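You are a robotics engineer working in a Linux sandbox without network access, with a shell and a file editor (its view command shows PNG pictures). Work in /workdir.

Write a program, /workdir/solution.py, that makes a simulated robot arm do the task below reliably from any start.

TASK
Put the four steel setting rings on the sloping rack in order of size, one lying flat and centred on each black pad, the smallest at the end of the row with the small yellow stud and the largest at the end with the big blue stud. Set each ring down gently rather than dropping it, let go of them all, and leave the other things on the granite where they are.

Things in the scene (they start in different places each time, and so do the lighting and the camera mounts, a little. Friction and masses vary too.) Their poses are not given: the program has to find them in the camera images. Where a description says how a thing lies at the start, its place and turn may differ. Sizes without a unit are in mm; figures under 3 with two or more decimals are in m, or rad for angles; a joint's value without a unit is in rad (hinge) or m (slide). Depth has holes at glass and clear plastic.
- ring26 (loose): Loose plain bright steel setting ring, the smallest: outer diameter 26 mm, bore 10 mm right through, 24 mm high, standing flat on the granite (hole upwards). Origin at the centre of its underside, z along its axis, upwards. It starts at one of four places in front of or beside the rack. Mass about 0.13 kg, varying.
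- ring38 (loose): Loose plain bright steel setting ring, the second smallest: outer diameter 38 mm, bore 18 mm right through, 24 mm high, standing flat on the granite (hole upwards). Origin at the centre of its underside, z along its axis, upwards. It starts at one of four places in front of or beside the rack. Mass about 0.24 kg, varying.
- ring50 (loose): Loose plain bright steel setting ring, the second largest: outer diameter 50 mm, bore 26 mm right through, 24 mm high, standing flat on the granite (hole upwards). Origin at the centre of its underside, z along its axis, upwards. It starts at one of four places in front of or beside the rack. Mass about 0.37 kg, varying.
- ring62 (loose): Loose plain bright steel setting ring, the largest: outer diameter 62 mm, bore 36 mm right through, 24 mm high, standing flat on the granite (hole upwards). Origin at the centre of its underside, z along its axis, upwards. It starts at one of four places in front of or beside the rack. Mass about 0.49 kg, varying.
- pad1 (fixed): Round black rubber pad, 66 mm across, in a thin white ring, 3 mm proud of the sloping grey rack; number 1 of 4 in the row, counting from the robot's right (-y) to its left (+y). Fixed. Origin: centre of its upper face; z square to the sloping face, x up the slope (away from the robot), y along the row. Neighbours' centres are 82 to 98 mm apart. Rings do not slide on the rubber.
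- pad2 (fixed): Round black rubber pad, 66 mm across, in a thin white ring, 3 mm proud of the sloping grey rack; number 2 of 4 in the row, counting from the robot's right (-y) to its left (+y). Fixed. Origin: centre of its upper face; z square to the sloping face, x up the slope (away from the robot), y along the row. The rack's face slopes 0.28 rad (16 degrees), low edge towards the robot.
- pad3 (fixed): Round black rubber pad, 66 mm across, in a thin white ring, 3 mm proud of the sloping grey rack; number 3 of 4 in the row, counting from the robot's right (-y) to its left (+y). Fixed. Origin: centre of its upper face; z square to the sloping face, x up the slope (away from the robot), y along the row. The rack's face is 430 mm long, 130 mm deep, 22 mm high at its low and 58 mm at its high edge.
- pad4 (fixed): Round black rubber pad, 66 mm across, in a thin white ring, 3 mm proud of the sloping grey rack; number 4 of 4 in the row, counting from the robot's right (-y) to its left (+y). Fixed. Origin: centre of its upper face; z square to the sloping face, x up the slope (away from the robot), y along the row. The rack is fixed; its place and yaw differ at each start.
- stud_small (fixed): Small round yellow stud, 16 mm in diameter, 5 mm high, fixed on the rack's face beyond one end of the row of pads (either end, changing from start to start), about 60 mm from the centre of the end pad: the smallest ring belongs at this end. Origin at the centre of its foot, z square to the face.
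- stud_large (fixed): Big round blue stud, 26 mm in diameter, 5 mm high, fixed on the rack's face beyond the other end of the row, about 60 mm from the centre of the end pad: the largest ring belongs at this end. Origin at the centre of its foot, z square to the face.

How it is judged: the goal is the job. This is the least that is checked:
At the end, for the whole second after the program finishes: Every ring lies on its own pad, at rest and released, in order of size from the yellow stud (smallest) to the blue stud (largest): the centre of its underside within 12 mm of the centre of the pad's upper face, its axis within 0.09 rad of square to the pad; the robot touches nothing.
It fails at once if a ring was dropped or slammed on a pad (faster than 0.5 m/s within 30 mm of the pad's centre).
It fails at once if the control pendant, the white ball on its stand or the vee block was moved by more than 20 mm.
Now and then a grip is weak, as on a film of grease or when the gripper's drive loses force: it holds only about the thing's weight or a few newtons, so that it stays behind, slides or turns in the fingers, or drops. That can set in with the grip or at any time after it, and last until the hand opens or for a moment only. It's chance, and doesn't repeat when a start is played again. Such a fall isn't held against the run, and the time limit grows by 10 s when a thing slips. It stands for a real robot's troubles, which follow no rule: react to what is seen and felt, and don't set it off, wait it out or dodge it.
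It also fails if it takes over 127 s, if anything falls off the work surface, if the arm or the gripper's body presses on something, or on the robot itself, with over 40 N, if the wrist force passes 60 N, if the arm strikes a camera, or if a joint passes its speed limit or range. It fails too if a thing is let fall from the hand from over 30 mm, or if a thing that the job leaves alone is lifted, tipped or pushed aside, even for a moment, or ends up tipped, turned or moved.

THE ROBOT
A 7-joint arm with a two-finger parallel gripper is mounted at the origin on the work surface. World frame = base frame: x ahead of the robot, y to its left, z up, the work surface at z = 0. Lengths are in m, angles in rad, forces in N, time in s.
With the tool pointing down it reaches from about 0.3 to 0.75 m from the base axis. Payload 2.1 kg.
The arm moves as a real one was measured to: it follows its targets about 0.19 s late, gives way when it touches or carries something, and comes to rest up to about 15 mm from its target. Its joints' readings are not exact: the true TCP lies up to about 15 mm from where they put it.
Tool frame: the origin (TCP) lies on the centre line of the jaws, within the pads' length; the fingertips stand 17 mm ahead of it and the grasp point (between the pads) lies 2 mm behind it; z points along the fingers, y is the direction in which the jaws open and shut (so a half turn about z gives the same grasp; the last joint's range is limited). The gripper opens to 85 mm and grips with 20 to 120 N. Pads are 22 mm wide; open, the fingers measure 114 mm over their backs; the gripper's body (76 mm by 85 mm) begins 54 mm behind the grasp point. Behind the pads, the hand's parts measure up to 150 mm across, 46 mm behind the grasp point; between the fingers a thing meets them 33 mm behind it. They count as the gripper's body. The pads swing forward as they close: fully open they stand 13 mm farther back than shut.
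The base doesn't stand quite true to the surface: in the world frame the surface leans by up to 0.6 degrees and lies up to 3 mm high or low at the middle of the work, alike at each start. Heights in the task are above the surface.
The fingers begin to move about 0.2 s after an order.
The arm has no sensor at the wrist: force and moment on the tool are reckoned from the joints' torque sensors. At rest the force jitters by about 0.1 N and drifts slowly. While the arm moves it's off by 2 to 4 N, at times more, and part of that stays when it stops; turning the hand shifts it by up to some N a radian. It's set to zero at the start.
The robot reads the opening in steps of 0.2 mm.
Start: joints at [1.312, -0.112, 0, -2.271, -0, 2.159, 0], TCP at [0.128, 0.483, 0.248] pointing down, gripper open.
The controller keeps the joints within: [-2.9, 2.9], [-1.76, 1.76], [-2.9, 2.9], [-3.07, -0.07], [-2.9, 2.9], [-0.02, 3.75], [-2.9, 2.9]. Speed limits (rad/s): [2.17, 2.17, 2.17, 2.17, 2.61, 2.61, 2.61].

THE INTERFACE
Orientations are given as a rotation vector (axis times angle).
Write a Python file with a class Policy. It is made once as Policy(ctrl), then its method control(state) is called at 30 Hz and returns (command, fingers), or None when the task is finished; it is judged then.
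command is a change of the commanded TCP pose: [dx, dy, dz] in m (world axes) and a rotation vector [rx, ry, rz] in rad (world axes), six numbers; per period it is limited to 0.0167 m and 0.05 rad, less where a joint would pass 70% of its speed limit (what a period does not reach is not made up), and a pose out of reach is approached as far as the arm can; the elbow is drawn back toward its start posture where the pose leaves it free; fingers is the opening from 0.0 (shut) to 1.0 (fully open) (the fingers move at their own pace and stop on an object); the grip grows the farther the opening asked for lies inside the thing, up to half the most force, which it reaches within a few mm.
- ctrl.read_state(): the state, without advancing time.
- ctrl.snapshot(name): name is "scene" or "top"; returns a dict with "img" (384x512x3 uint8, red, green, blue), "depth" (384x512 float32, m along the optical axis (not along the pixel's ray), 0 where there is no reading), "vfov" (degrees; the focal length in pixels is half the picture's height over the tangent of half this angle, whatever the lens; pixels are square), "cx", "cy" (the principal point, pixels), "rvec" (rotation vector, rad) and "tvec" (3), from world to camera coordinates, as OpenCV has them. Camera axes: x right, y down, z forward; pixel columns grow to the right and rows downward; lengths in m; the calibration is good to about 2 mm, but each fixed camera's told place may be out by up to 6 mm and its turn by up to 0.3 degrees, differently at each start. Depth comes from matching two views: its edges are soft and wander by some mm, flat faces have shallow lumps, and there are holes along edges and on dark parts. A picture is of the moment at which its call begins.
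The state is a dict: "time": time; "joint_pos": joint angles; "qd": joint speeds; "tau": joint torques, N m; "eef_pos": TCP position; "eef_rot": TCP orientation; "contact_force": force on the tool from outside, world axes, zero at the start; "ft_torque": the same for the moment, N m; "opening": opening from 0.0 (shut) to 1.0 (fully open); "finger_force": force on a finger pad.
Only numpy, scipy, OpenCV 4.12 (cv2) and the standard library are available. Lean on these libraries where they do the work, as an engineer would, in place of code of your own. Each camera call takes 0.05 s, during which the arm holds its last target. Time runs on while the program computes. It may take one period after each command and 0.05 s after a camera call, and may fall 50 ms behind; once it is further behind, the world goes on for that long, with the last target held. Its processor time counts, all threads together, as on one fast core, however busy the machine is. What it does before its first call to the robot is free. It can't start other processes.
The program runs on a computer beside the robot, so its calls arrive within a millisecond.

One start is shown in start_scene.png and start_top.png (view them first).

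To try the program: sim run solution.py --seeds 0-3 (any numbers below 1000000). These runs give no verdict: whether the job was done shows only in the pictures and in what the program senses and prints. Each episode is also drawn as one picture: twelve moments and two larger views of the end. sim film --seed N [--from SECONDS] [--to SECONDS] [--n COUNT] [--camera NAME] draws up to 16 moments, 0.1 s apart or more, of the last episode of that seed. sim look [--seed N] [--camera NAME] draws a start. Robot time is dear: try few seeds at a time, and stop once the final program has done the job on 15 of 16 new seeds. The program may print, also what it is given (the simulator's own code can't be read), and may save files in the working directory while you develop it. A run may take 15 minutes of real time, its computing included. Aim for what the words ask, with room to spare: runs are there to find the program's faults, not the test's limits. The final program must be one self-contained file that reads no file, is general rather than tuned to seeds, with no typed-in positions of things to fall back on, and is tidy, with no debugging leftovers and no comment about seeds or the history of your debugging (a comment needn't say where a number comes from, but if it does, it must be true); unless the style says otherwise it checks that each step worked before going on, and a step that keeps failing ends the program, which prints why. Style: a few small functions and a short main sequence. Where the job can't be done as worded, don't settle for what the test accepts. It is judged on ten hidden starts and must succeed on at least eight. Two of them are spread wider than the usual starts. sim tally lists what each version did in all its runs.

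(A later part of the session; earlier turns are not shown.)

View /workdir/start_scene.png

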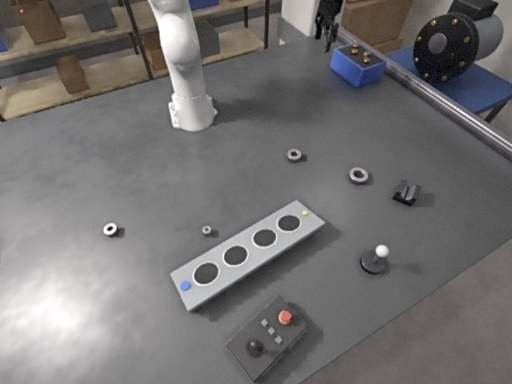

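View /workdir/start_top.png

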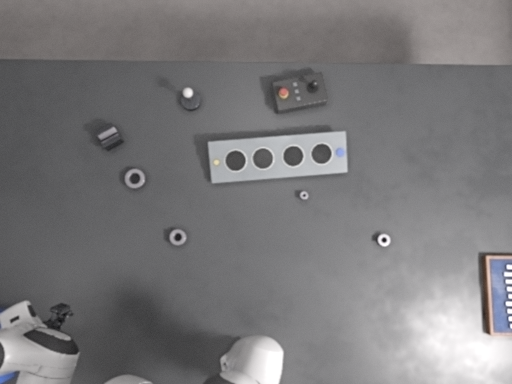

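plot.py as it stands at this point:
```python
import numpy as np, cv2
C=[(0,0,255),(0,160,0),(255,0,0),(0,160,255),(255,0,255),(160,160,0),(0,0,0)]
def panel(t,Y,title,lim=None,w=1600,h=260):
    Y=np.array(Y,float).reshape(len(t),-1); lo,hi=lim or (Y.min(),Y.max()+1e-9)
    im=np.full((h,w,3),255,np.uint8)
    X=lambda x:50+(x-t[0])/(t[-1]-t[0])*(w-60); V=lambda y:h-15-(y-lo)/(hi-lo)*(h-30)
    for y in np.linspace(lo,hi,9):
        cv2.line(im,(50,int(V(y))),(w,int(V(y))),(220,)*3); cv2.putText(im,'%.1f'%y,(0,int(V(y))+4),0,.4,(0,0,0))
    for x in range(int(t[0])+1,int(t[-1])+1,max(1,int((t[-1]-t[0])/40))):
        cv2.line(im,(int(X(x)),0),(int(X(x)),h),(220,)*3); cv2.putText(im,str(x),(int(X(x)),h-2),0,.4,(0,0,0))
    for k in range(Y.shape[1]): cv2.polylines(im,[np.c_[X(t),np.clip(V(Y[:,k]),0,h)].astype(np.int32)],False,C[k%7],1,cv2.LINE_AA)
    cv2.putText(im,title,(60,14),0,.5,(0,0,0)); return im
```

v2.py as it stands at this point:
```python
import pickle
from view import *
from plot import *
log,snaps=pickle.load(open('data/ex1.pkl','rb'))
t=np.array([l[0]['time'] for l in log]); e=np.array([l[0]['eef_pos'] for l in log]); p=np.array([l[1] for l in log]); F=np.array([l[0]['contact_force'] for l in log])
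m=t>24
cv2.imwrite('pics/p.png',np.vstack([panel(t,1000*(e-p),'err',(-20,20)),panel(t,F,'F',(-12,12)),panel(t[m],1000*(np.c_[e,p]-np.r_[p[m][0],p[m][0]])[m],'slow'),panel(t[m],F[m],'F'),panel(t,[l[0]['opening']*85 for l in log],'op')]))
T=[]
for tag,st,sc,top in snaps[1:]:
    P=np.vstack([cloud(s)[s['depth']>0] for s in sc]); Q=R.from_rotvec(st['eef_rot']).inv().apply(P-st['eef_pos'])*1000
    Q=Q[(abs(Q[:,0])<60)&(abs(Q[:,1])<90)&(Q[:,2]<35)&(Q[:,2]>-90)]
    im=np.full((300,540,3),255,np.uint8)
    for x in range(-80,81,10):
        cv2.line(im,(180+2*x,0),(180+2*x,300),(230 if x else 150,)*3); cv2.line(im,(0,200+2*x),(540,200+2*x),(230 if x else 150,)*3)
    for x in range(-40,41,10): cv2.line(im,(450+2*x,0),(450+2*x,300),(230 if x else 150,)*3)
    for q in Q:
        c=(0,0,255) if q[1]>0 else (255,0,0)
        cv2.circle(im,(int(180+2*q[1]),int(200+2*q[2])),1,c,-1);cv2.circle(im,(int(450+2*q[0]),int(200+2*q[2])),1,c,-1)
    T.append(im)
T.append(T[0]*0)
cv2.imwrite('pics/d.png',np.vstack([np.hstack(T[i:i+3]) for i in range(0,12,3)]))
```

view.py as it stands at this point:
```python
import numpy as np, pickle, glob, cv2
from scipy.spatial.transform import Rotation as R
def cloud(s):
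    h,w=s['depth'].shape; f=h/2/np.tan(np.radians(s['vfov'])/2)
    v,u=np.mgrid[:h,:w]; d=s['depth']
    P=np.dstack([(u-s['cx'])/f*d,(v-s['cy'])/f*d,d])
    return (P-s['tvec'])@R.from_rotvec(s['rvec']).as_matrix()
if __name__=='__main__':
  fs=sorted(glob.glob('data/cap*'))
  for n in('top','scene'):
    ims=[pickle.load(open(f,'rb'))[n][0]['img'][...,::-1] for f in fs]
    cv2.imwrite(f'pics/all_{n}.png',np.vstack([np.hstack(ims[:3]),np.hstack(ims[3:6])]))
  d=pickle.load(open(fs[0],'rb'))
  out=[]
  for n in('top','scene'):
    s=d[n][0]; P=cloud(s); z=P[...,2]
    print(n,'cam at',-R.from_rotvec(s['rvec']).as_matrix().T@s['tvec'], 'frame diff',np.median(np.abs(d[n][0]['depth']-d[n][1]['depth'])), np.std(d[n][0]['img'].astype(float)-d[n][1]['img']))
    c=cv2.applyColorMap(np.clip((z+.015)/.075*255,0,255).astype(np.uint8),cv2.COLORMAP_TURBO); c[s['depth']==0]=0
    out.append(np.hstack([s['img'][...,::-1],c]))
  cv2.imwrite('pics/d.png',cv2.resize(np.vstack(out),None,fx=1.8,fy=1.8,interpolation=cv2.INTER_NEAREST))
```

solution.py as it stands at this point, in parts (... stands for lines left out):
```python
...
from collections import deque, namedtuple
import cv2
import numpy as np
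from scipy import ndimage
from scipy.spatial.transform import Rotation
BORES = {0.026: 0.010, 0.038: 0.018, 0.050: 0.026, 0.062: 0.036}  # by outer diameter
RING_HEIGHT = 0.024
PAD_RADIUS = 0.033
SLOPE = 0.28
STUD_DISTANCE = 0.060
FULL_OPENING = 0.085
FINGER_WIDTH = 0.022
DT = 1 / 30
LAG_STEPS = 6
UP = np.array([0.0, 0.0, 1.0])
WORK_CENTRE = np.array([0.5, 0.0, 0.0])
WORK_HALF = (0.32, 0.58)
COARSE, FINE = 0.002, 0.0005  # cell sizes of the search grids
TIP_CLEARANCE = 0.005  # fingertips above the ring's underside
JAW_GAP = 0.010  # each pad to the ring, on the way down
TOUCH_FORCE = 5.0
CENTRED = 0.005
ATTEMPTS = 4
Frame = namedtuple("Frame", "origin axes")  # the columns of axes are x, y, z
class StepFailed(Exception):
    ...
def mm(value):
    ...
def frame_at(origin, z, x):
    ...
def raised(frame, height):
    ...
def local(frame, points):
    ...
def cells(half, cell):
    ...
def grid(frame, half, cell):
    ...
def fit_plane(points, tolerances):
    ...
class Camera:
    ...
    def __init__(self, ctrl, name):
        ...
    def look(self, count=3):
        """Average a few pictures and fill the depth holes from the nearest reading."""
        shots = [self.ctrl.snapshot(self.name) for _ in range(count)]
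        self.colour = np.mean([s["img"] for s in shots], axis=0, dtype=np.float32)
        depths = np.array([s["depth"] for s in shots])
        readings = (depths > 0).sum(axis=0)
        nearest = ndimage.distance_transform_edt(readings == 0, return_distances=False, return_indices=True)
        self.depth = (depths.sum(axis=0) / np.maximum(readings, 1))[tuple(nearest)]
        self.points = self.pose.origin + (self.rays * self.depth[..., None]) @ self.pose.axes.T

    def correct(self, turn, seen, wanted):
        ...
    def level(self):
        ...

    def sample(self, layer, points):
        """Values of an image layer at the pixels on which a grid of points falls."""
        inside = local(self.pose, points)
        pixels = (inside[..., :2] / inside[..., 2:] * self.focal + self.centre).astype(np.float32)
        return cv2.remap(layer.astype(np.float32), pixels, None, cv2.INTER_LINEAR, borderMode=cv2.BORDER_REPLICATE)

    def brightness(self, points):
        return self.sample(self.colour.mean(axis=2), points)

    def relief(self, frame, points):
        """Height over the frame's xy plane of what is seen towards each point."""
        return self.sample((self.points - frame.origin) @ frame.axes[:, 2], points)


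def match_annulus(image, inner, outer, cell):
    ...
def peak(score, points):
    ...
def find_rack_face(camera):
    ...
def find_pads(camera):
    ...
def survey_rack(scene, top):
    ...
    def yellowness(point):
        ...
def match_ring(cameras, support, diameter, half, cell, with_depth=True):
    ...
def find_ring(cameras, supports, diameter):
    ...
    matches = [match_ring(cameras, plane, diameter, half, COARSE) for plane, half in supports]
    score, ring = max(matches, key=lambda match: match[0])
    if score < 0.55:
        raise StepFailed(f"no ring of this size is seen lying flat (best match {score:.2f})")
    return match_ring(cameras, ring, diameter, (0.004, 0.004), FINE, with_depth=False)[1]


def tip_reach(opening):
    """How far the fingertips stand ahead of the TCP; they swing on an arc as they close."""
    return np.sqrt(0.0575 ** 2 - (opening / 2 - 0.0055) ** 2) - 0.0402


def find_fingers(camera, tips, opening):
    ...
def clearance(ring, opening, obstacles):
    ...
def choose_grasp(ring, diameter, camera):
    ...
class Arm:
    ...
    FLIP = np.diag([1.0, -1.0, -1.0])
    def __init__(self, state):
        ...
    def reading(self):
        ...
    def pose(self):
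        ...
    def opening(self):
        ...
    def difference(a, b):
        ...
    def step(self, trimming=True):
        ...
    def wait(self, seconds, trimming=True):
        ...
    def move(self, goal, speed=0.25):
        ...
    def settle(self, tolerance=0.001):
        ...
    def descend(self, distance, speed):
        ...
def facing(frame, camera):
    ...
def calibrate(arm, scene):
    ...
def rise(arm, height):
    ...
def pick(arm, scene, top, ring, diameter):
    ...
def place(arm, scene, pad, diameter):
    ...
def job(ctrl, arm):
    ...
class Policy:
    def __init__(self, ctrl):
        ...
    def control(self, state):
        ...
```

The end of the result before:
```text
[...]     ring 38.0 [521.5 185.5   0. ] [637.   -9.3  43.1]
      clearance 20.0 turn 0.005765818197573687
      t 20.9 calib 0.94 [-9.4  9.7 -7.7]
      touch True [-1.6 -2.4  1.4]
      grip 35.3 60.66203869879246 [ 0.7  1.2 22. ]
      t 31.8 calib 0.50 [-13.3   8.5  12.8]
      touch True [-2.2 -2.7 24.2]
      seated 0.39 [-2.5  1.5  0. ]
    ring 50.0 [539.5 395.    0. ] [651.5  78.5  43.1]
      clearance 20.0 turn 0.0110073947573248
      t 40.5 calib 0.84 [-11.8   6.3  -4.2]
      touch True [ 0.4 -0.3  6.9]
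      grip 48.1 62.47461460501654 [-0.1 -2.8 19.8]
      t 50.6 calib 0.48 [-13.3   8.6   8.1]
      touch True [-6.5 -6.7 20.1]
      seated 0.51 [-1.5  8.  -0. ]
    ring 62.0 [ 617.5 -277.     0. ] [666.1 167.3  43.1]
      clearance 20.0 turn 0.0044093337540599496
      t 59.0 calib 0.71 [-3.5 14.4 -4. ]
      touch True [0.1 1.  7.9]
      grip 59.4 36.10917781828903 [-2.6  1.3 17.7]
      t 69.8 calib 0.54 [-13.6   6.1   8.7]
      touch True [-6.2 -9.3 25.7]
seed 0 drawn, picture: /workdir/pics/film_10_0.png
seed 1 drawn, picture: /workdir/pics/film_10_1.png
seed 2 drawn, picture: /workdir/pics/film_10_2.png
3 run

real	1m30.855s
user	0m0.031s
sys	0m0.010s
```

```bash
cd /workdir; ls -la data; cat > rec_tail.py <<'E'

import pickle as _pk, os as _os
_P=Policy
class _Rec:
    def __init__(s,c): s.c=c; s.n=0; s.dir=None
    def read_state(s): return s.c.read_state()
    def snapshot(s,n):
        st=s.c.read_state(); r=s.c.snapshot(n)
        if not s.dir:
            s.dir='/workdir/data/r%d'%(abs(r['tvec'][0])*1e6); _os.makedirs(s.dir,exist_ok=True); print('rec',s.dir)
            for f in _os.listdir(s.dir): _os.remove(s.dir+'/'+f)
        _pk.dump((n,st,r),open('%s/s%03d.pkl'%(s.dir,s.n),'wb')); s.n+=1
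        return r
class Policy(_P):
    def __init__(s,c):
        s.rec=_Rec(c); s.f=None; _P.__init__(s,s.rec)
    def control(s,st):
        r=_P.control(s,st)
        if not s.f: s.f=open(s.rec.dir+'/log.pkl','wb')
        _pk.dump((st,s.arm.target.origin.copy(),s.arm.offset.copy(),s.arm.trim.copy(),s.arm.fingers),s.f); s.f.flush()
        return r
E
df -h /workdir | tail -1
```

View /workdir/pics/film_10_1.png

```text
total 195212
drwxr-xr-x 2 agent agent     4096 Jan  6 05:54 .
drwxr-xr-x 4 agent agent     4096 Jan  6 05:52 ..
-rw-r--r-- 1 agent agent 11012885 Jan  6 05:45 cap0_872.pkl
-rw-r--r-- 1 agent agent 11012885 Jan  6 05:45 cap1_869.pkl
-rw-r--r-- 1 agent agent 11012885 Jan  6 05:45 cap2_866.pkl
-rw-r--r-- 1 agent agent 11012885 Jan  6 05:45 cap3_868.pkl
-rw-r--r-- 1 agent agent 11012885 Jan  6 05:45 cap4_2227.pkl
-rw-r--r-- 1 agent agent 11012885 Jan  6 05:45 cap5_2230.pkl
-rw-r--r-- 1 agent agent 66692399 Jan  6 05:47 ex1.pkl
-rw-r--r-- 1 agent agent 67108864 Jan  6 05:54 run_254286.pkl
/dev/vda        252G  2.0G   80G   3% /
```

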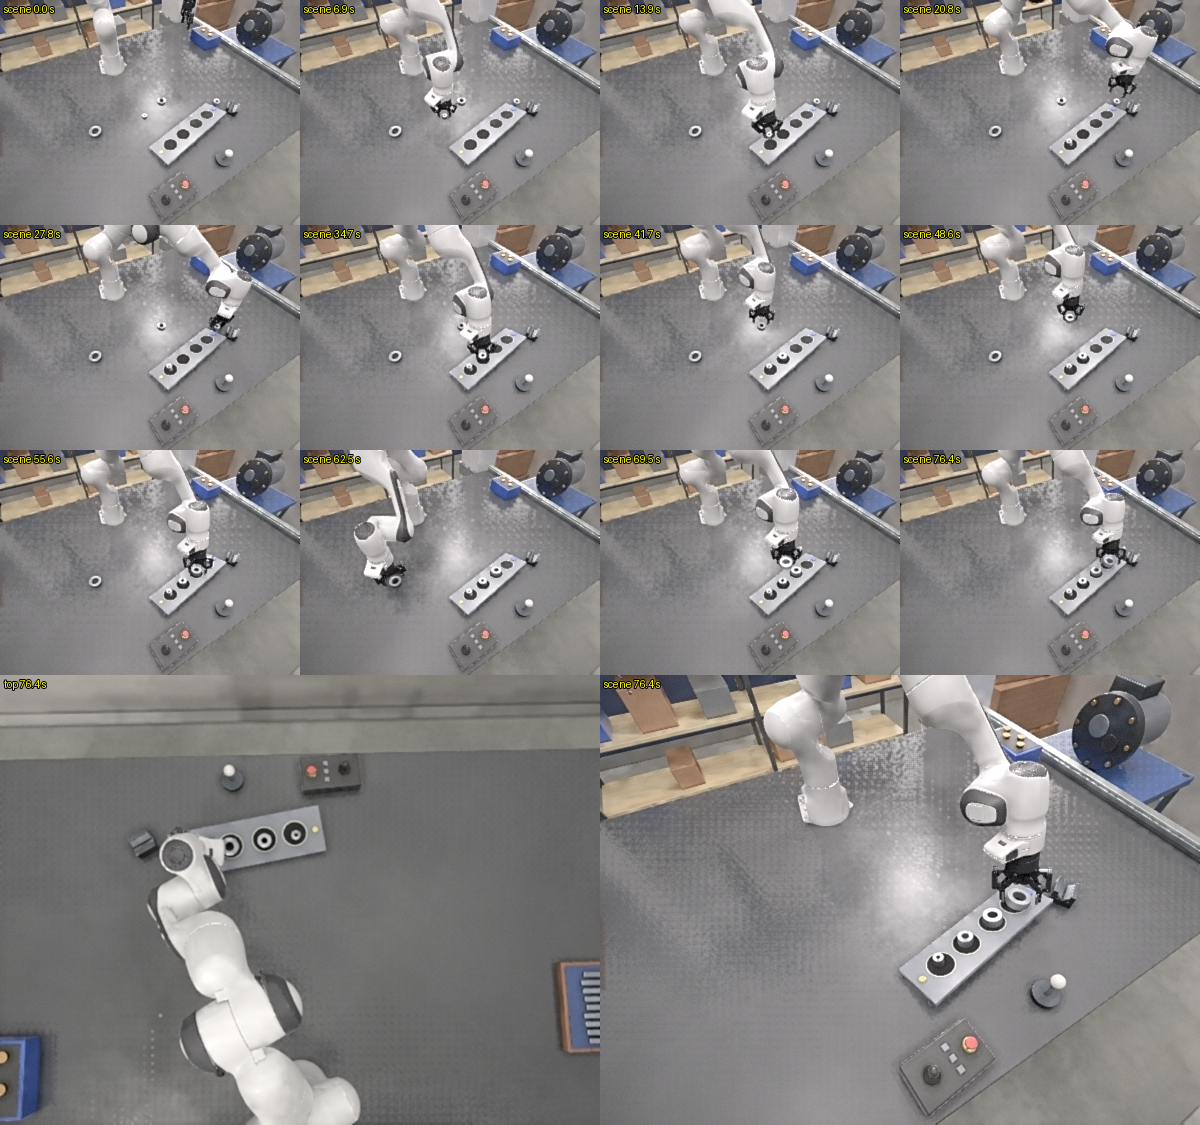

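```bash
cd /workdir; cat > salv.py <<'E'
import pickle,os
u=pickle._Unpickler(open('data/run_254286.pkl','rb'))
try: u.load()
except Exception as e: print(repr(e))
vals=list(u.memo.values())
shots=[v for v in vals if isinstance(v,tuple) and len(v)==3 and isinstance(v[0],str) and v[0] in('scene','top')]
log=[v for v in vals if isinstance(v,tuple) and len(v)==5 and isinstance(v[0],dict)]
print(len(shots),len(log),shots[-1][1]['time'])
os.makedirs('data/r1',exist_ok=True)
for i,s in enumerate(shots): pickle.dump(s,open('data/r1/s%03d.pkl'%i,'wb'))
with open('data/r1/log.pkl','wb') as f:
    for l in log: pickle.dump(l,f)
E
python3 salv.py; rm data/run_254286.pkl
cat > rp.py <<'E'
import pickle,glob,sys,numpy as np,cv2
from solution import *
from plot import panel
def load(d):
    shots=[pickle.load(open(f,'rb')) for f in sorted(glob.glob('data/%s/s*.pkl'%d))]
    log=[]; f=open('data/%s/log.pkl'%d,'rb')
    while True:
        try: log.append(pickle.load(f))
        except Exception: break
    groups=[]
    for n,st,r in shots:
        if groups and groups[-1][0]==n and st['time']-groups[-1][3]<.075: groups[-1][2].append(r); groups[-1][3]=st['time']
        else: groups.append([n,st,[r],st['time']])
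    return log,groups
class Fake:
    def __init__(s): s.d={}; s.i=0
    def snapshot(s,n): s.i+=1; return s.d[n][s.i%len(s.d[n])]
def setup(groups):
    c=Fake(); c.d={g[0]:g[2] for g in groups[:2]}
    sc,top=Camera(c,'scene'),Camera(c,'top'); pads=survey_rack(sc,top); return c,sc,top,pads
def plot(log,a=0,b=999):
    L=[l for l in log if a<=l[0]['time']<=b]; g=lambda k:np.array([l[0][k] for l in L]); t=g('time'); T=np.array([l[1] for l in L])
    cv2.imwrite('pics/p.png',np.vstack([panel(t,1000*(g('eef_pos')-T),'err',(-8,8),h=220),panel(t,1000*np.array([l[3][:3] for l in L]),'trim',(-16,16),h=220),panel(t,g('contact_force'),'F',(-16,24),h=220),panel(t,1000*(g('eef_pos')+[l[2] for l in L])[:,2],'z',(0,160),h=220),panel(t,np.c_[g('opening')*85,g('finger_force'),[1000*l[4] for l in L]],'opening, force',(0,88),h=220)]))
def crop(cam,p,r=24,k=6):
    q=local(cam.pose,p); u,v=(q[:2]/q[2]*cam.focal+cam.centre).round().astype(int)
    z=cam.points[...,2]-p[2]
    c=cv2.applyColorMap(np.clip((z+.05)/.10*255,0,255).astype(np.uint8),cv2.COLORMAP_TURBO)
    return np.vstack([cv2.resize(a[v-r:v+r,u-r:u+r],None,fx=k,fy=k,interpolation=cv2.INTER_NEAREST) for a in(cam.colour[...,::-1].astype(np.uint8),c)])
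def sheet(T,n=6,f='pics/d.png'):
    T=T+[T[0]*0]*(-len(T)%n); cv2.imwrite(f,np.vstack([np.hstack(T[i:i+n]) for i in range(0,len(T),n)]))
E
cat > t3.py <<'E'
from rp import *
log,G=load('r1'); plot(log,0,38); c,sc,top,pads=setup(G)
T=[]
for n,st,S,_ in G[2:]:
    c.d[n]=S; sc.look(); T.append(crop(sc,st['eef_pos']+[-.007,.006,-.012]))
sheet(T[:12])
E
python3 t3.py
```

View /workdir/pics/d.png

View /workdir/pics/p.png

```text
EOFError()
47 2167 50.3833
```

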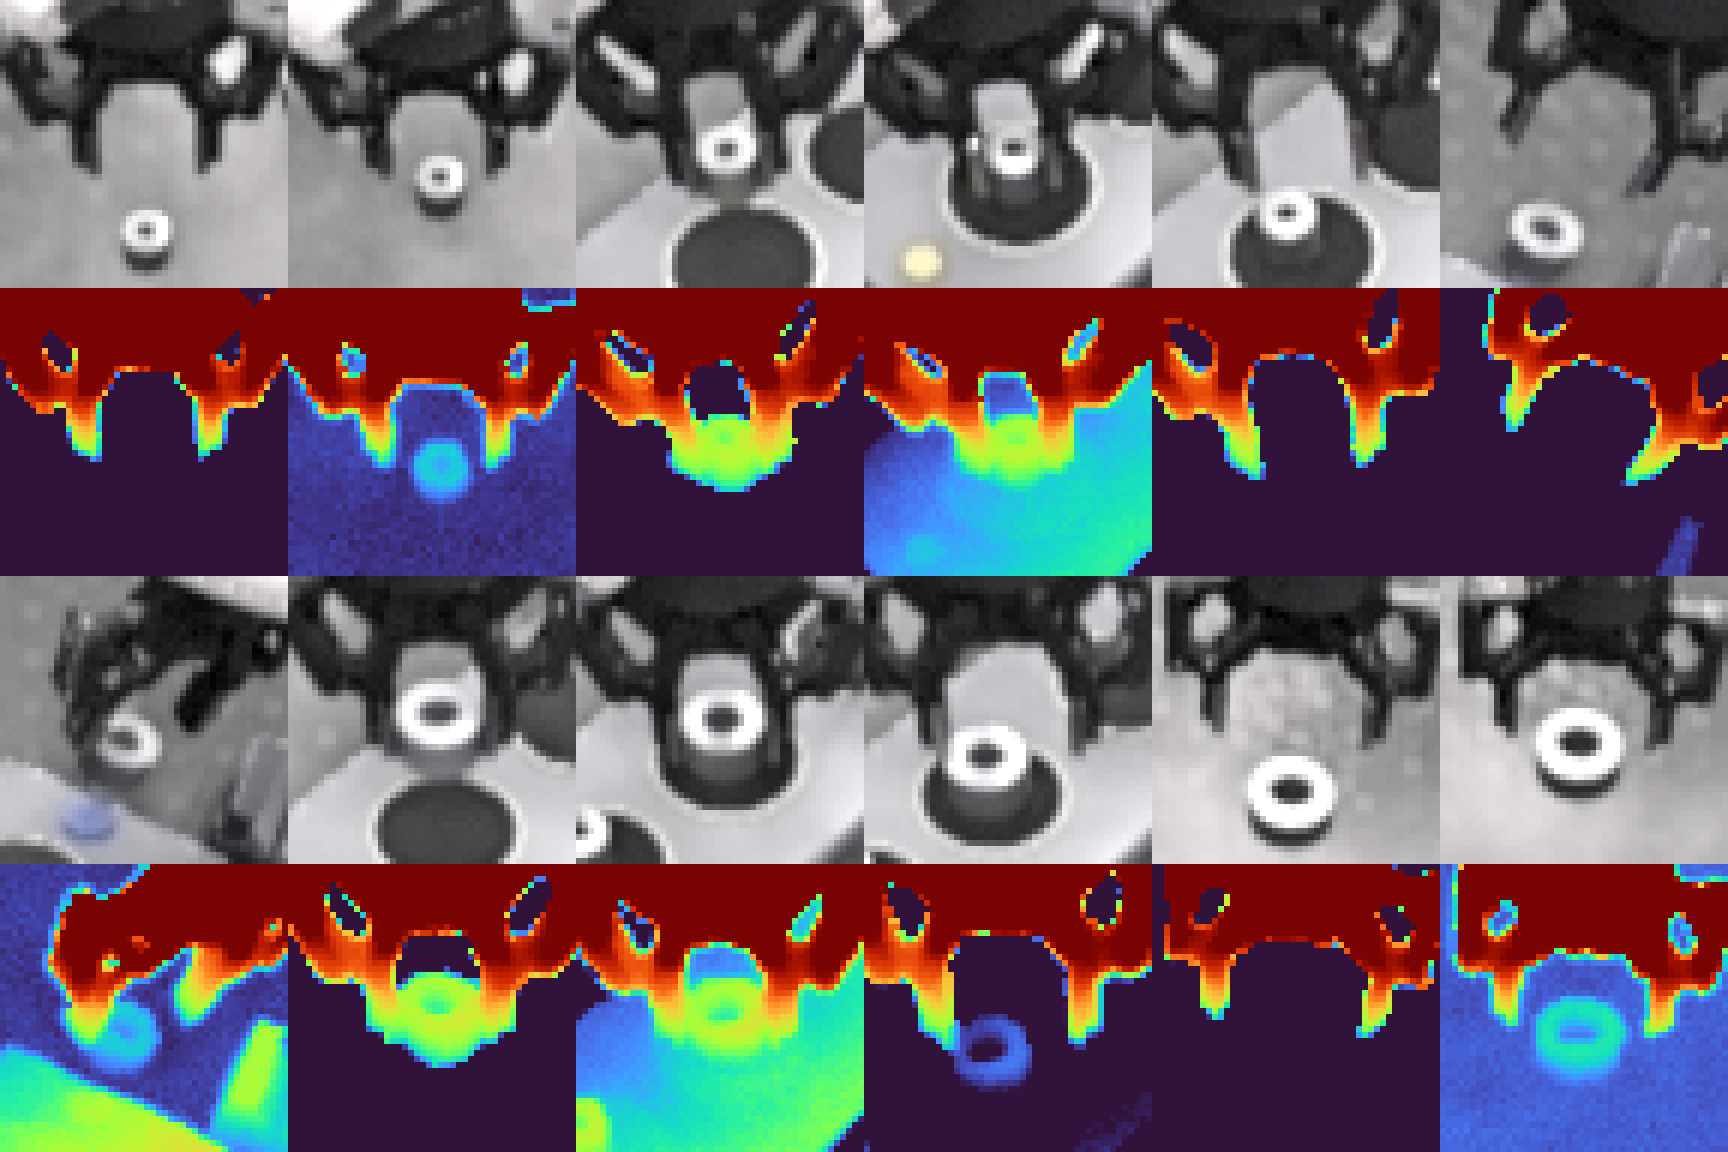

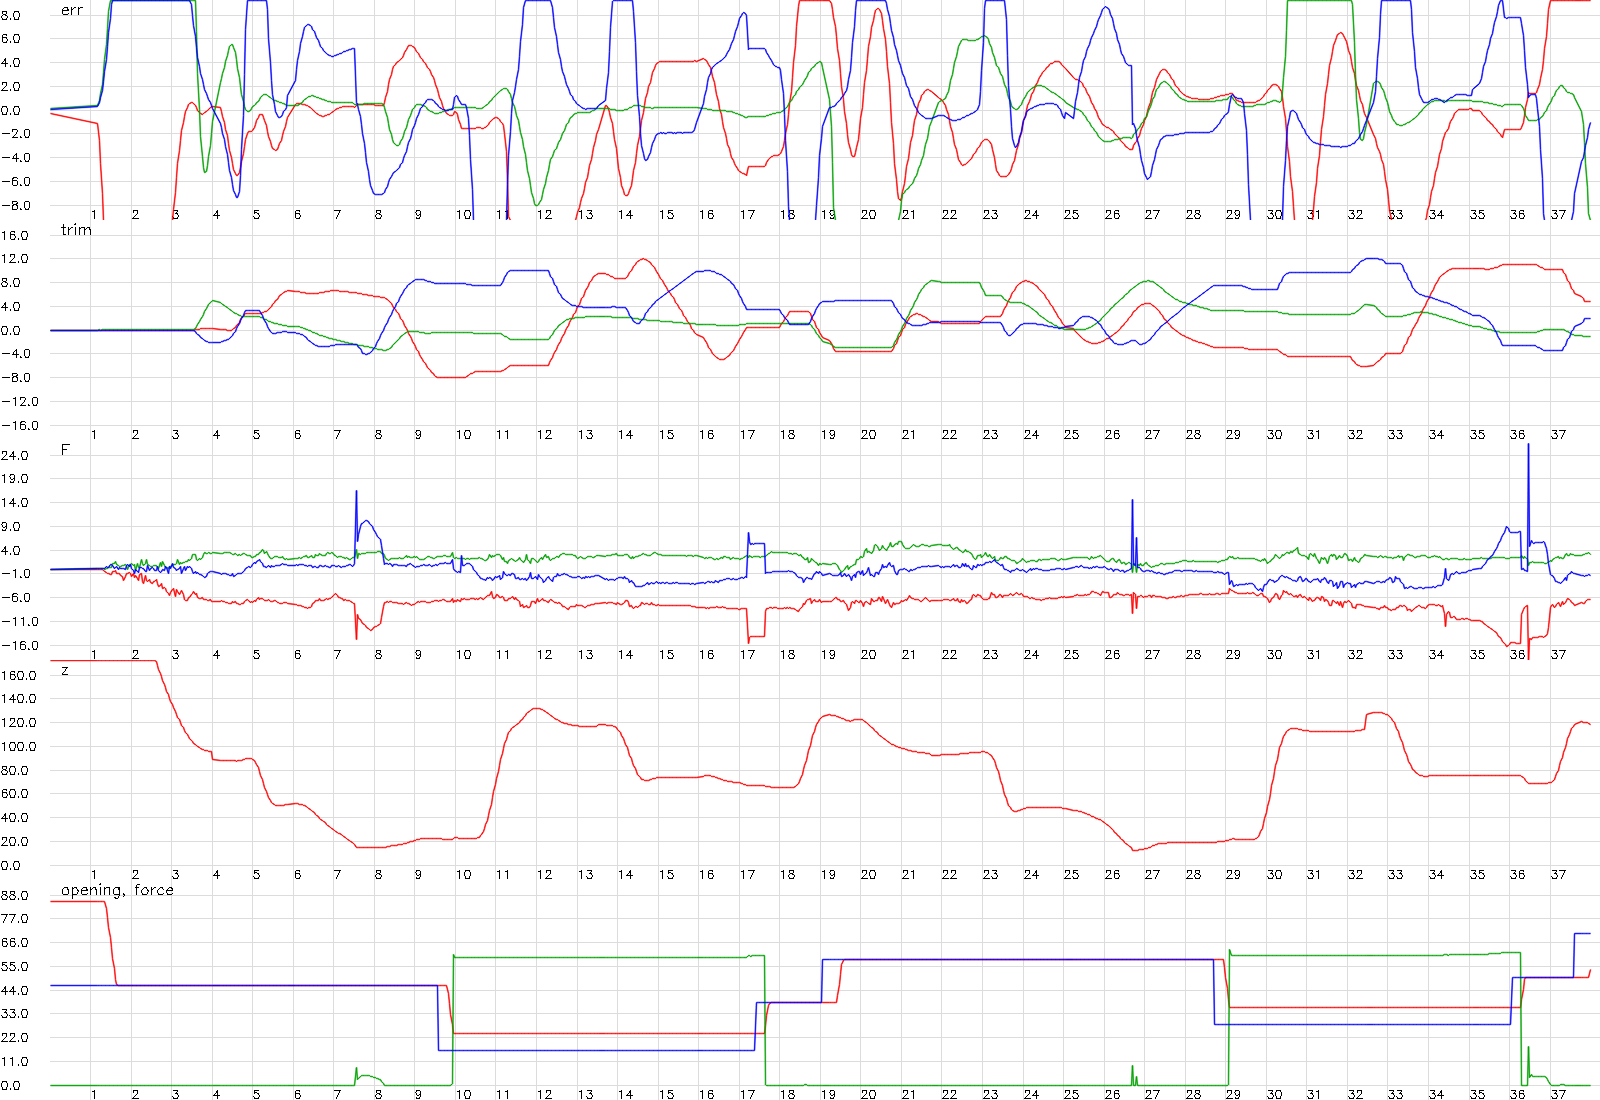

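```bash
cd /workdir; cat > t4.py <<'E'
from rp import *
log,snaps=pickle.load(open('data/ex1.pkl','rb'))
t=np.array([l[0]['time'] for l in log]); e=np.array([l[0]['eef_pos'] for l in log]); p=np.array([l[1] for l in log])
v=np.gradient(e,t,axis=0); a=np.gradient(v,t,axis=0)
for ax in range(3):
  for d in range(0,6):
    i=np.arange(8,len(t)); i=i[abs(v[i,ax])>.01]
    A=np.c_[v[i,ax],a[i,ax],np.sign(v[i,ax]),np.ones(len(i))]; y=p[i-d,ax]-e[i,ax]
    k,r=np.linalg.lstsq(A,y,rcond=None)[:2]; print(ax,d,k.round(4),np.sqrt(r/len(i)).round(4))
log,G=load('r1')
for l in log:
    if 16.9<l[0]['time']<17.8 or 7.4<l[0]['time']<7.9: print(round(l[0]['time'],2),mm(l[0]['eef_pos']),l[0]['contact_force'].round(1),l[0]['ft_torque'].round(2),mm(l[1]+l[3][:3]))
E
python3 t4.py
```

```text
0 0 [ 0.2053  0.0163  0.0033 -0.0028] [0.0073]
0 1 [ 0.1744  0.0117  0.0035 -0.0029] [0.0071]
0 2 [ 0.1425  0.0075  0.0037 -0.003 ] [0.0069]
0 3 [ 0.1097  0.0039  0.0039 -0.0031] [0.0068]
0 4 [ 0.0763  0.001   0.0041 -0.0032] [0.0067]
0 5 [ 0.0425 -0.0009  0.0042 -0.0032] [0.0067]
1 0 [ 0.1918  0.0253  0.0025 -0.0002] [0.007]
1 1 [0.1685 0.0208 0.0016 0.    ] [0.0054]
1 2 [0.1432 0.0165 0.0008 0.0002] [0.0043]
1 3 [0.1161 0.0126 0.0002 0.0003] [0.0038]
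1 4 [ 0.0873  0.0092 -0.0002  0.0005] [0.0037]
1 5 [ 0.057   0.0065 -0.0004  0.0005] [0.0038]
2 0 [ 0.2518  0.0286 -0.0007  0.0024] [0.0053]
2 1 [ 0.2246  0.0238 -0.0005  0.0026] [0.0049]
2 2 [ 0.1962  0.0194 -0.0004  0.0027] [0.0047]
2 3 [ 0.1666  0.0154 -0.0003  0.0028] [0.0045]
2 4 [ 1.36e-01  1.20e-02 -1.00e-04  2.80e-03] [0.0043]
2 5 [ 0.1044  0.0091 -0.      0.0029] [0.0042]
7.42 [484.3 -20.6  25.9] [-6.9  2.1  0.8] [ 0.05  0.24 -0.29] [490.4 -23.5  18.3]
7.45 [484.3 -20.7  25.1] [-7.1  2.4  0.6] [ 0.08  0.26 -0.3 ] [490.3 -23.6  17.5]
7.48 [484.3 -20.7  24.2] [-7.2  2.5  0.7] [ 0.07  0.25 -0.29] [490.3 -23.6  16.7]
7.52 [484.2 -20.7  23.4] [-7.3  2.5  1.1] [ 0.05  0.24 -0.3 ] [490.3 -23.7  15.8]
7.55 [484.4 -20.8  23.1] [-14.9   4.1  16.5] [ 0.2   2.64 -0.49] [490.3 -23.7  20. ]
7.58 [484.5 -20.7  23.2] [-9.6  2.3  5.7] [-0.11  1.05 -0.36] [490.2 -23.7  20.1]
7.62 [484.5 -20.8  23.2] [-10.5   3.3   7.3] [ 0.18  1.25 -0.37] [490.2 -23.8  20.3]
7.65 [484.5 -20.8  23.2] [-10.7   3.    8.9] [ 0.08  1.37 -0.37] [490.1 -23.8  20.6]
7.68 [484.5 -20.8  23.2] [-11.1   3.2   9.6] [ 0.11  1.5  -0.39] [490.1 -23.9  20.9]
7.72 [484.5 -20.8  23.2] [-11.4   3.3   9.6] [ 0.12  1.59 -0.39] [490.1 -23.9  21.2]
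7.75 [484.5 -20.7  23.2] [-11.7   3.2   9.9] [ 0.1   1.69 -0.39] [490.  -24.   21.9]
7.78 [484.5 -20.7  23.2] [-12.    3.3  10.1] [ 0.12  1.78 -0.4 ] [490.  -24.   22.7]
7.82 [484.5 -20.7  23.2] [-12.3   3.4  10.2] [ 0.13  1.85 -0.41] [489.9 -24.1  23.5]
7.85 [484.5 -20.7  23.2] [-12.6   3.6  10. ] [ 0.16  1.92 -0.41] [489.9 -24.1  24.3]
7.88 [484.5 -20.7  23.2] [-12.7   3.5   9.6] [ 0.19  1.98 -0.42] [489.9 -24.2  25.1]
16.92 [692.5  -5.9  76.7] [-8.3  2.2 -2.1] [-0.01  0.86 -0.34] [694.5  -4.9  77. ]
16.95 [692.5  -5.9  76.6] [-8.4  2.3 -2.2] [ 0.    0.85 -0.35] [695.   -4.8  76.1]
16.98 [692.4  -6.   76.5] [-8.5  2.1 -2. ] [-0.02  0.86 -0.35] [695.5  -4.8  75.3]
17.02 [692.4  -6.   76.3] [-8.5  2.1 -2. ] [-0.01  0.86 -0.36] [696.1  -4.7  74.4]
17.05 [692.5  -6.   76.1] [-8.4  2.2 -1.7] [-0.02  0.85 -0.34] [696.6  -4.7  73.4]
17.08 [692.6  -6.   75.8] [-8.2  2.1 -1.9] [-0.    0.85 -0.34] [697.1  -4.6  72.5]
17.12 [692.7  -6.1  75.4] [-8.3  2.3 -1.9] [-0.01  0.84 -0.34] [697.7  -4.6  71.6]
17.15 [692.7  -6.1  74.8] [-8.4  2.7 -1.6] [-0.02  0.82 -0.32] [698.2  -4.5  70.6]
17.18 [692.8  -6.1  74.1] [-8.4  2.9 -1.7] [-0.02  0.83 -0.31] [698.8  -4.4  69.7]
17.22 [692.9  -6.1  73.7] [-15.7   2.3   7.7] [-0.13  2.12 -0.23] [698.1  -4.5  72.1]
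17.25 [692.9  -6.1  73.8] [-14.3   2.8   5.7] [ 0.06  1.94 -0.22] [698.1  -4.5  72.1]
17.28 [692.9  -6.1  73.8] [-14.2   2.7   5.2] [-0.01  1.95 -0.23] [698.1  -4.5  72.1]
17.32 [692.9  -6.1  73.8] [-14.3   2.4   5.3] [-0.08  1.97 -0.25] [698.1  -4.5  72.1]
17.35 [692.9  -6.1  73.8] [-14.2   2.6   5.2] [-0.01  1.95 -0.24] [698.1  -4.5  72.1]
17.38 [692.9  -6.1  73.8] [-14.3   2.6   5.3] [-0.02  1.95 -0.24] [698.1  -4.5  72.1]
17.42 [692.9  -6.1  73.8] [-14.3   2.6   5.3] [-0.04  1.96 -0.25] [698.1  -4.5  72.1]
17.45 [692.9  -6.1  73.8] [-14.3   2.6   5.4] [-0.02  1.95 -0.24] [698.1  -4.5  72.1]
17.48 [692.9  -6.1  73.8] [-14.3   2.6   5.3] [-0.02  1.95 -0.25] [698.1  -4.5  72.1]
17.52 [692.9  -6.1  73.8] [-14.2   2.5   5.3] [-0.03  1.96 -0.25] [698.1  -4.5  72.1]
17.55 [692.9  -6.1  73.8] [-14.3   2.5   5.3] [-0.02  1.96 -0.24] [698.1  -4.5  72.1]
17.58 [692.9  -6.1  73.8] [-14.2   2.5   5.3] [-0.02  1.95 -0.24] [698.1  -4.5  72.1]
17.62 [692.9  -6.1  73.8] [-14.3   2.6   5.3] [-0.03  1.96 -0.25] [698.1  -4.5  72.1]
17.65 [693.   -6.1  73.7] [-9.   2.7 -0.9] [ 0.03  0.86 -0.32] [698.1  -4.5  72.1]
17.68 [693.2  -6.1  73.4] [-8.4  2.9 -0.8] [ 0.05  0.78 -0.3 ] [698.1  -4.5  72.1]
17.72 [693.4  -6.   73.2] [-8.3  3.2 -0.8] [ 0.04  0.76 -0.29] [698.1  -4.5  72.1]
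17.75 [693.6  -6.   73. ] [-8.2  3.3 -0.8] [ 0.04  0.76 -0.27] [698.1  -4.5  72.1]
17.78 [693.7  -6.   72.8] [-8.2  3.6 -0.8] [ 0.04  0.76 -0.26] [698.1  -4.5  72.1]
```

```bash
cd /workdir; python3 - <<'E'
s=open('solution.py').read()
s=s.replace('''        depths = np.array([s["depth"] for s in shots])
''','''        self.grey = self.colour.mean(axis=2)
        depths = np.array([s["depth"] for s in shots])
''')
s=s.replace('''    def brightness(self, points):
        return self.sample(self.colour.mean(axis=2), points)
''','''    def brightness(self, points):
        return self.sample(self.grey, points)
''')
s=s.replace('''        return self.sample((self.points - frame.origin) @ frame.axes[:, 2], points)''','''        eye = local(frame, self.pose.origin)[2]
        return eye * (1 - self.sample(self.depth, points) / local(self.pose, points)[..., 2])''')
s=s.replace('''def tip_reach(''','''def find_held_ring(camera, guess, diameter):
    """Frame of the ring in the hand, which may have slid, or turned about the jaws' axis."""
    middle = (diameter + BORES[diameter]) / 4
    angles = np.linspace(0, 2 * np.pi, 24, endpoint=False)
    circle = middle * np.dstack([np.cos(angles), np.sin(angles), 0 * angles])
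    matches = []
    for turn in np.arange(-0.8, 0.81, 0.1):
        axes = guess.axes @ Rotation.from_rotvec([0, turn, 0]).as_matrix()
        ring = raised(Frame(raised(guess, RING_HEIGHT / 2).origin, axes), -RING_HEIGHT / 2)
        for half, cell in ((0.024, COARSE), (0.004, 2 * FINE)):
            score, ring = match_ring([camera], ring, diameter, (half, half), cell)
            face = raised(ring, RING_HEIGHT)
            relief = camera.relief(face, face.origin + circle @ axes.T)
            sight = camera.pose.origin - face.origin
            ring = Frame(ring.origin + sight * np.median(relief) / (sight @ axes[:, 2]), axes)
        matches.append((score - 30 * np.mean(np.abs(relief - np.median(relief))), ring, turn, score))
    return matches


def tip_reach(''')
open('solution.py','w').write(s)
E
cat > t3.py <<'E'
from rp import *
import time
log,G=load('r1'); c,sc,top,pads=setup(G)
for n,st,S,_ in G[2:]:
    if st['finger_force']<20: continue
    c.d[n]=S; sc.look(); d=min(BORES,key=lambda d:abs(d-.002-st['opening']*.085))
    a=Arm(st); a.offset=np.array([-.006,.006,-.008]); g=raised(a.pose(),-.005-tip_reach(d))
    t=time.process_time(); M=find_held_ring(sc,g,d); b=max(M,key=lambda m:m[0])
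    print(d,round(time.process_time()-t,2),mm(local(g,b[1].origin)),round(b[2],1),'vs pad',mm(local(pads[d],b[1].origin)),np.round([m[0] for m in M],2),np.round([m[3] for m in M],2),sep='\n  ')
E
OMP_NUM_THREADS=1 python3 t3.py
```

```text
0.026
  0.12
  [ 0.9  1.  -4.7]
  -0.0
  vs pad
  [ 0.2  1.  51.3]
  [0.2  0.21 0.31 0.34 0.33 0.43 0.51 0.55 0.56 0.54 0.5  0.46 0.43 0.39
 0.36 0.33 0.26]
  [0.22 0.24 0.35 0.38 0.37 0.47 0.55 0.59 0.59 0.57 0.55 0.53 0.5  0.48
 0.47 0.45 0.44]
0.026
  0.12
  [ 0.5 -0.  -4.4]
  -0.0
  vs pad
  [ 3.  -2.   4.4]
  [0.22 0.14 0.16 0.11 0.29 0.33 0.45 0.5  0.51 0.48 0.44 0.4  0.36 0.28
 0.25 0.22 0.16]
  [0.23 0.2  0.24 0.25 0.34 0.38 0.48 0.52 0.53 0.51 0.48 0.46 0.43 0.41
 0.39 0.37 0.36]
0.038
  0.15
  [-1.6  0.1 -3.8]
  -0.0
  vs pad
  [ 0.8 -0.4 52.2]
  [0.21 0.19 0.19 0.21 0.25 0.38 0.53 0.61 0.62 0.56 0.49 0.4  0.33 0.26
 0.2  0.16 0.13]
  [0.21 0.22 0.25 0.28 0.3  0.44 0.57 0.63 0.64 0.61 0.56 0.53 0.5  0.47
 0.45 0.44 0.43]
0.038
  0.15
  [-0.5 -1.  -3.9]
  -0.0
  vs pad
  [-0.8  0.8 -0.9]
  [0.22 0.21 0.21 0.21 0.29 0.34 0.44 0.6  0.66 0.63 0.56 0.49 0.42 0.35
 0.3  0.21 0.17]
  [0.23 0.24 0.24 0.26 0.34 0.39 0.5  0.63 0.68 0.66 0.61 0.57 0.53 0.5
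 0.47 0.44 0.42]
0.05
  0.18
  [ 1.  -2.  -4.5]
  -0.0
  vs pad
  [ 0.3  0.  51.2]
  [0.18 0.18 0.15 0.11 0.27 0.35 0.47 0.63 0.7  0.64 0.54 0.46 0.39 0.24
 0.13 0.05 0.  ]
  [0.21 0.19 0.19 0.19 0.32 0.4  0.52 0.67 0.71 0.68 0.61 0.55 0.51 0.47
 0.44 0.43 0.41]
```

```bash
cd /workdir; cat > ex2_tail.py <<'E'

def job(ctrl, arm):
    scene, top = Camera(ctrl, "scene"), Camera(ctrl, "top")
    rng=np.random.default_rng(int(abs(scene.pose.origin[0])*1e6))
    P=top.points.reshape(-1,3); P=P[P[:,2]>.012]
    spots=[]
    while len(spots)<20:
        p=np.array([rng.uniform(.36,.66),rng.uniform(-.46,.46),0])
        if np.hypot(*p[:2])<.74 and (np.linalg.norm(P[:,:2]-p[:2],axis=1)<.085).sum()<3: spots.append(p)
    spots.sort(key=lambda p:-p[1])
    for i,p in enumerate(spots):
        w=[.046,.058,.070,.082][i%4]; arm.fingers=w
        v=facing(Frame(p,np.eye(3)),scene)
        yield from arm.move(raised(v,.095))
        yield from calibrate(arm,scene)
        yield from arm.move(raised(v,.022+tip_reach(w)),.08)
        t=yield from arm.descend(.05,.02)
        print(mm(p),w,t,mm(arm.pose().origin[2]-tip_reach(w)))
        yield from rise(arm,.10)
        if arm.state['time']>118: break
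E
cat solution.py ex2_tail.py rec_tail.py > dev.py; sim run dev.py --seeds 3-4
```

```text
seed 3: ran (91.87 s)
  peaks (forces smoothed over 0.04 s; joint_speed as a share of its limit): {'wrist_N': 13.07, 'joint_speed': 0.6}
  printed:
    rec /workdir/data/r218342
      t 3.9 calib 0.92 [-10.7   2.3  -8. ]
    [405.1 451.3   0. ] 0.046 True 2.7
      t 8.7 calib 0.95 [-11.4   1.5  -8. ]
    [457.  435.9   0. ] 0.058 True 2.9
      t 12.5 calib 0.92 [-11.3   1.4  -6. ]
    [441.5 432.5   0. ] 0.07 True 4.7
      t 16.2 calib 0.92 [-12.4   1.1  -8. ]
    [416.5 422.3   0. ] 0.082 True 2.6
      t 20.7 calib 0.89 [-9.6  1.3 -7.9]
    [378.6 290.5   0. ] 0.046 True 1.0
      t 24.7 calib 0.93 [-10.3   2.1  -7.9]
    [391.2 287.5   0. ] 0.058 True 1.1
      t 28.8 calib 0.92 [-9.7  4.2 -8.9]
    [445.3 223.9   0. ] 0.07 True -0.0
      t 33.0 calib 0.93 [-9.2  2.5 -6. ]
    [368.5 216.1   0. ] 0.082 True 2.5
      t 38.2 calib 0.95 [-5.6  5.8 -5.9]
    [ 399.3 -114.2    0. ] 0.046 True 2.2
      t 43.0 calib 0.97 [-4.2  7.7 -5.9]
    [ 451.3 -203.3    0. ] 0.058 True 3.3
      t 47.9 calib 0.95 [-4.5  9.7 -8.9]
    [ 508.9 -230.6    0. ] 0.07 True 1.0
      t 52.0 calib 0.95 [-2.9  9.8 -9.9]
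    [ 512.4 -255.6    0. ] 0.082 True 0.4
      t 57.2 calib 0.90 [-2.6 10.8 -6.9]
    [ 624.5 -299.9    0. ] 0.046 True 4.4
      t 61.9 calib 0.94 [-3.2  9.7 -8.9]
    [ 541.9 -301.8    0. ] 0.058 True 1.9
      t 65.7 calib 0.95 [-1.3 10.1 -9.9]
    [ 561.2 -302.3    0. ] 0.07 True 1.3
      t 69.7 calib 0.93 [-2.4  9.9 -9.9]
    [ 559.6 -304.4    0. ] 0.082 True 1.2
      t 73.6 calib 0.87 [-1.1 10.2 -9.9]
    [ 630.8 -323.8    0. ] 0.046 True 1.7
      t 77.8 calib 0.88 [-1.1 10.2 -8.9]
    [ 647.5 -334.5    0. ] 0.058 True 3.1
      t 82.4 calib 0.97 [-2.2  9.  -9.9]
    [ 379.8 -341.7    0. ] 0.07 True 0.4
      t 87.5 calib 0.94 [-1.9  9.1 -8.9]
    [ 436.  -347.4    0. ] 0.082 True 1.7
seed 4: ran (89.73 s)
  peaks (forces smoothed over 0.04 s; joint_speed as a share of its limit): {'wrist_N': 13.54, 'joint_speed': 0.57}
  printed:
    rec /workdir/data/r229959
      t 3.7 calib 0.87 [-15.7   5.   -8. ]
    [414.9 349.4   0. ] 0.046 True 1.6
      t 7.6 calib 0.92 [-15.4   4.7  -8. ]
    [375.5 348.3   0. ] 0.058 True 1.5
      t 11.4 calib 0.92 [-15.5   2.1  -4. ]
    [364.5 319.1   0. ] 0.07 True 5.3
      t 15.9 calib 0.91 [-12.5   3.5  -5. ]
    [459.6 199.4   0. ] 0.082 True 3.8
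      t 20.2 calib 0.93 [-15.    6.9  -9. ]
    [477.1 191.7   0. ] 0.046 True -0.0
      t 24.3 calib 0.94 [-14.8   4.5  -8. ]
    [373.2 143.9   0. ] 0.058 True 0.0
      t 28.3 calib 0.90 [-15.1   3.5  -8. ]
    [384.  118.3   0. ] 0.07 True 0.0
      t 32.4 calib 0.93 [-15.    4.6  -6. ]
    [383.1 112.1   0. ] 0.082 True 1.9
      t 37.1 calib 0.94 [-9.2  8.4 -8. ]
    [ 427.9 -194.7    0. ] 0.046 True 1.1
      t 42.0 calib 0.95 [ -9.5   8.4 -10. ]
    [ 442.5 -242.7    0. ] 0.058 True -0.5
      t 46.2 calib 0.96 [-10.7   7.3  -8. ]
    [ 370.4 -251.7    0. ] 0.07 True 1.1
      t 50.2 calib 0.96 [-9.1  7.4 -8. ]
    [ 373.6 -255.7    0. ] 0.082 True 1.3
      t 54.1 calib 0.94 [-7.8  7.6 -9. ]
    [ 398.7 -286.9    0. ] 0.046 True 0.5
      t 58.4 calib 0.96 [-7.2  8.7 -7. ]
    [ 494.8 -287.8    0. ] 0.058 True 3.3
      t 63.4 calib 0.95 [-7.7  8.6 -8. ]
    [ 424.8 -294.     0. ] 0.07 True 2.0
      t 68.5 calib 0.95 [-7.5  8.7 -9. ]
    [ 448.3 -309.6    0. ] 0.082 True 1.4
      t 72.4 calib 0.94 [-5.9  9.1 -9. ]
    [ 471.8 -339.4    0. ] 0.046 True 1.5
      t 76.6 calib 0.96 [-6.7  8.9 -8. ]
    [ 372.8 -343.1    0. ] 0.058 True 2.2
      t 80.3 calib 0.96 [ -3.8   8.9 -11. ]
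    [ 405.9 -430.6    0. ] 0.07 True 0.2
      t 85.4 calib 0.95 [-4.1  9.8 -9. ]
    [ 493.1 -454.2    0. ] 0.082 True 3.1
seed 3 drawn, picture: /workdir/pics/film_12_3.png
seed 4 drawn, picture: /workdir/pics/film_12_4.png
2 run
```

```bash
cd /workdir; cat > t5.py <<'E'
from rp import *
import copy
data=[]
for d in('r218342','r229959','r1'):
    log,G=load(d)
    c=Fake(); c.d={g[0]:g[2] for g in G[:2]}; sc=Camera(c,'scene')
    F=np.array([l[0]['contact_force'][2] for l in log]); t=np.array([l[0]['time'] for l in log]); Z=np.array([l[0]['eef_pos'][2] for l in log])
    for n,st,S,_ in G[2:]:
        if st['finger_force']>5 or not .085<st['eef_pos'][2]<.112: continue
        c.d[n]=S; sc.look(); m=(t>st['time'])&(t<st['time']+(5 if d=='r1' else 3.6))
        data.append((d,copy.copy(sc),st,tip_reach(st['opening']*.085)-Z[m].min()))
def ff(camera,tips,opening,scale,wc,top,pct,th):
    for _ in range(2):
        x, y, z = local(tips, camera.points).reshape(-1, 3).T
        shanks = (np.abs(x) < 0.04) & (np.abs(np.abs(y) - opening / 2 - 0.005) < 0.022) & (z > 0.018) & (z < 0.040)
        front = np.percentile(x[shanks], pct)
        face = Frame(tips.origin + front * tips.axes[:, 0], tips.axes[:, [1, 2, 0]])
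        points = grid(Frame(face.origin + 0.01 * tips.axes[:, 2], face.axes), (opening / 2 + 0.045, 0.055), 2 * FINE)
        behind=camera.sample(camera.depth,points)-local(camera.pose,points)[...,2]
        outline = (1-behind/scale).clip(0, 1).astype(np.float32)
        across, along = cells((opening / 2 + 0.020, (top+.015)/2), 2 * FINE)
        mid=(top-.015)/2
        behind_pad, above_tip = np.abs(across) - opening / 2, along + mid
        template = (behind_pad > 0) & (behind_pad < th + 0.14 * above_tip) & (above_tip > 0)
        template = ndimage.gaussian_filter(template.astype(np.float32), 2)
        score = (1-wc)*cv2.matchTemplate(outline, template, cv2.TM_CCOEFF_NORMED)+wc*cv2.matchTemplate(-np.log(camera.brightness(points)+10), template, cv2.TM_CCOEFF_NORMED)
        rows, cols = (n // 2 for n in template.shape)
        best, centre = peak(score, points[rows:-rows, cols:-cols])
        tips = Frame(centre - tips.axes @ [FINGER_WIDTH / 2, 0, mid], tips.axes)
    return best,tips.origin
for args in [(.05,0,.045,85,.0075),(.05,0,.025,85,.0075),(.05,.5,.045,85,.0075),(.05,.5,.025,85,.0075),(.05,1,.025,85,.0075),(.05,.5,.031,85,.0075),(.05,.5,.025,75,.0075),(.07,.5,.025,85,.0075)]:
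    E=[];
    for d,sc,st,zt in data:
        a=Arm(st); tips=raised(a.pose(),-tip_reach(a.opening())); s,p=ff(sc,tips,a.opening(),*args)
        E.append([*(1000*(p-tips.origin-[0,0,zt])),s,*tips.origin[:2]])
    E=np.array(E); res=[]
    for sl in(slice(0,20),slice(20,40)):
        A=np.c_[E[sl,4:],np.ones(20)]; res.append(E[sl,:2]-A@np.linalg.lstsq(A,E[sl,:2],rcond=None)[0])
    print(args,'z',E[:40,2].mean().round(1),E[:40,2].std().round(2),E[:,2].min().round(1),E[:,2].max().round(1),'xy',np.vstack(res).std(0).round(2),'score',E[:,3].min().round(2),E[40:,2].round(1))
E
OMP_NUM_THREADS=1 python3 t5.py
```

```text
(0.05, 0, 0.045, 85, 0.0075) z 3.6 1.58 1.1 7.3 xy [0.86 0.76] score 0.85 [4.5 2.7 3.1]
(0.05, 0, 0.025, 85, 0.0075) z 7.9 2.03 3.1 11.8 xy [0.81 0.85] score 0.85 [9.5 7.7 8.1]
(0.05, 0.5, 0.045, 85, 0.0075) z 1.5 1.46 -1.4 4.4 xy [0.92 0.59] score 0.8 [ 2.5 -0.3  2.1]
(0.05, 0.5, 0.025, 85, 0.0075) z 5.5 1.65 2.1 9.0 xy [0.85 0.67] score 0.76 [8.5 5.7 7.1]
(0.05, 1, 0.025, 85, 0.0075) z 3.0 2.25 -2.2 7.1 xy [0.94 0.69] score 0.7 [5.5 3.7 7.1]
(0.05, 0.5, 0.031, 85, 0.0075) z 4.0 2.14 0.2 8.9 xy [0.93 0.65] score 0.78 [7.5 4.7 5.1]
(0.05, 0.5, 0.025, 75, 0.0075) z 3.7 1.51 0.3 6.1 xy [0.91 0.64] score 0.76 [4.5 4.7 6.1]
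(0.07, 0.5, 0.025, 85, 0.0075) z 4.3 1.62 1.2 8.8 xy [0.91 0.65] score 0.77 [7.5 5.7 6.1]
```

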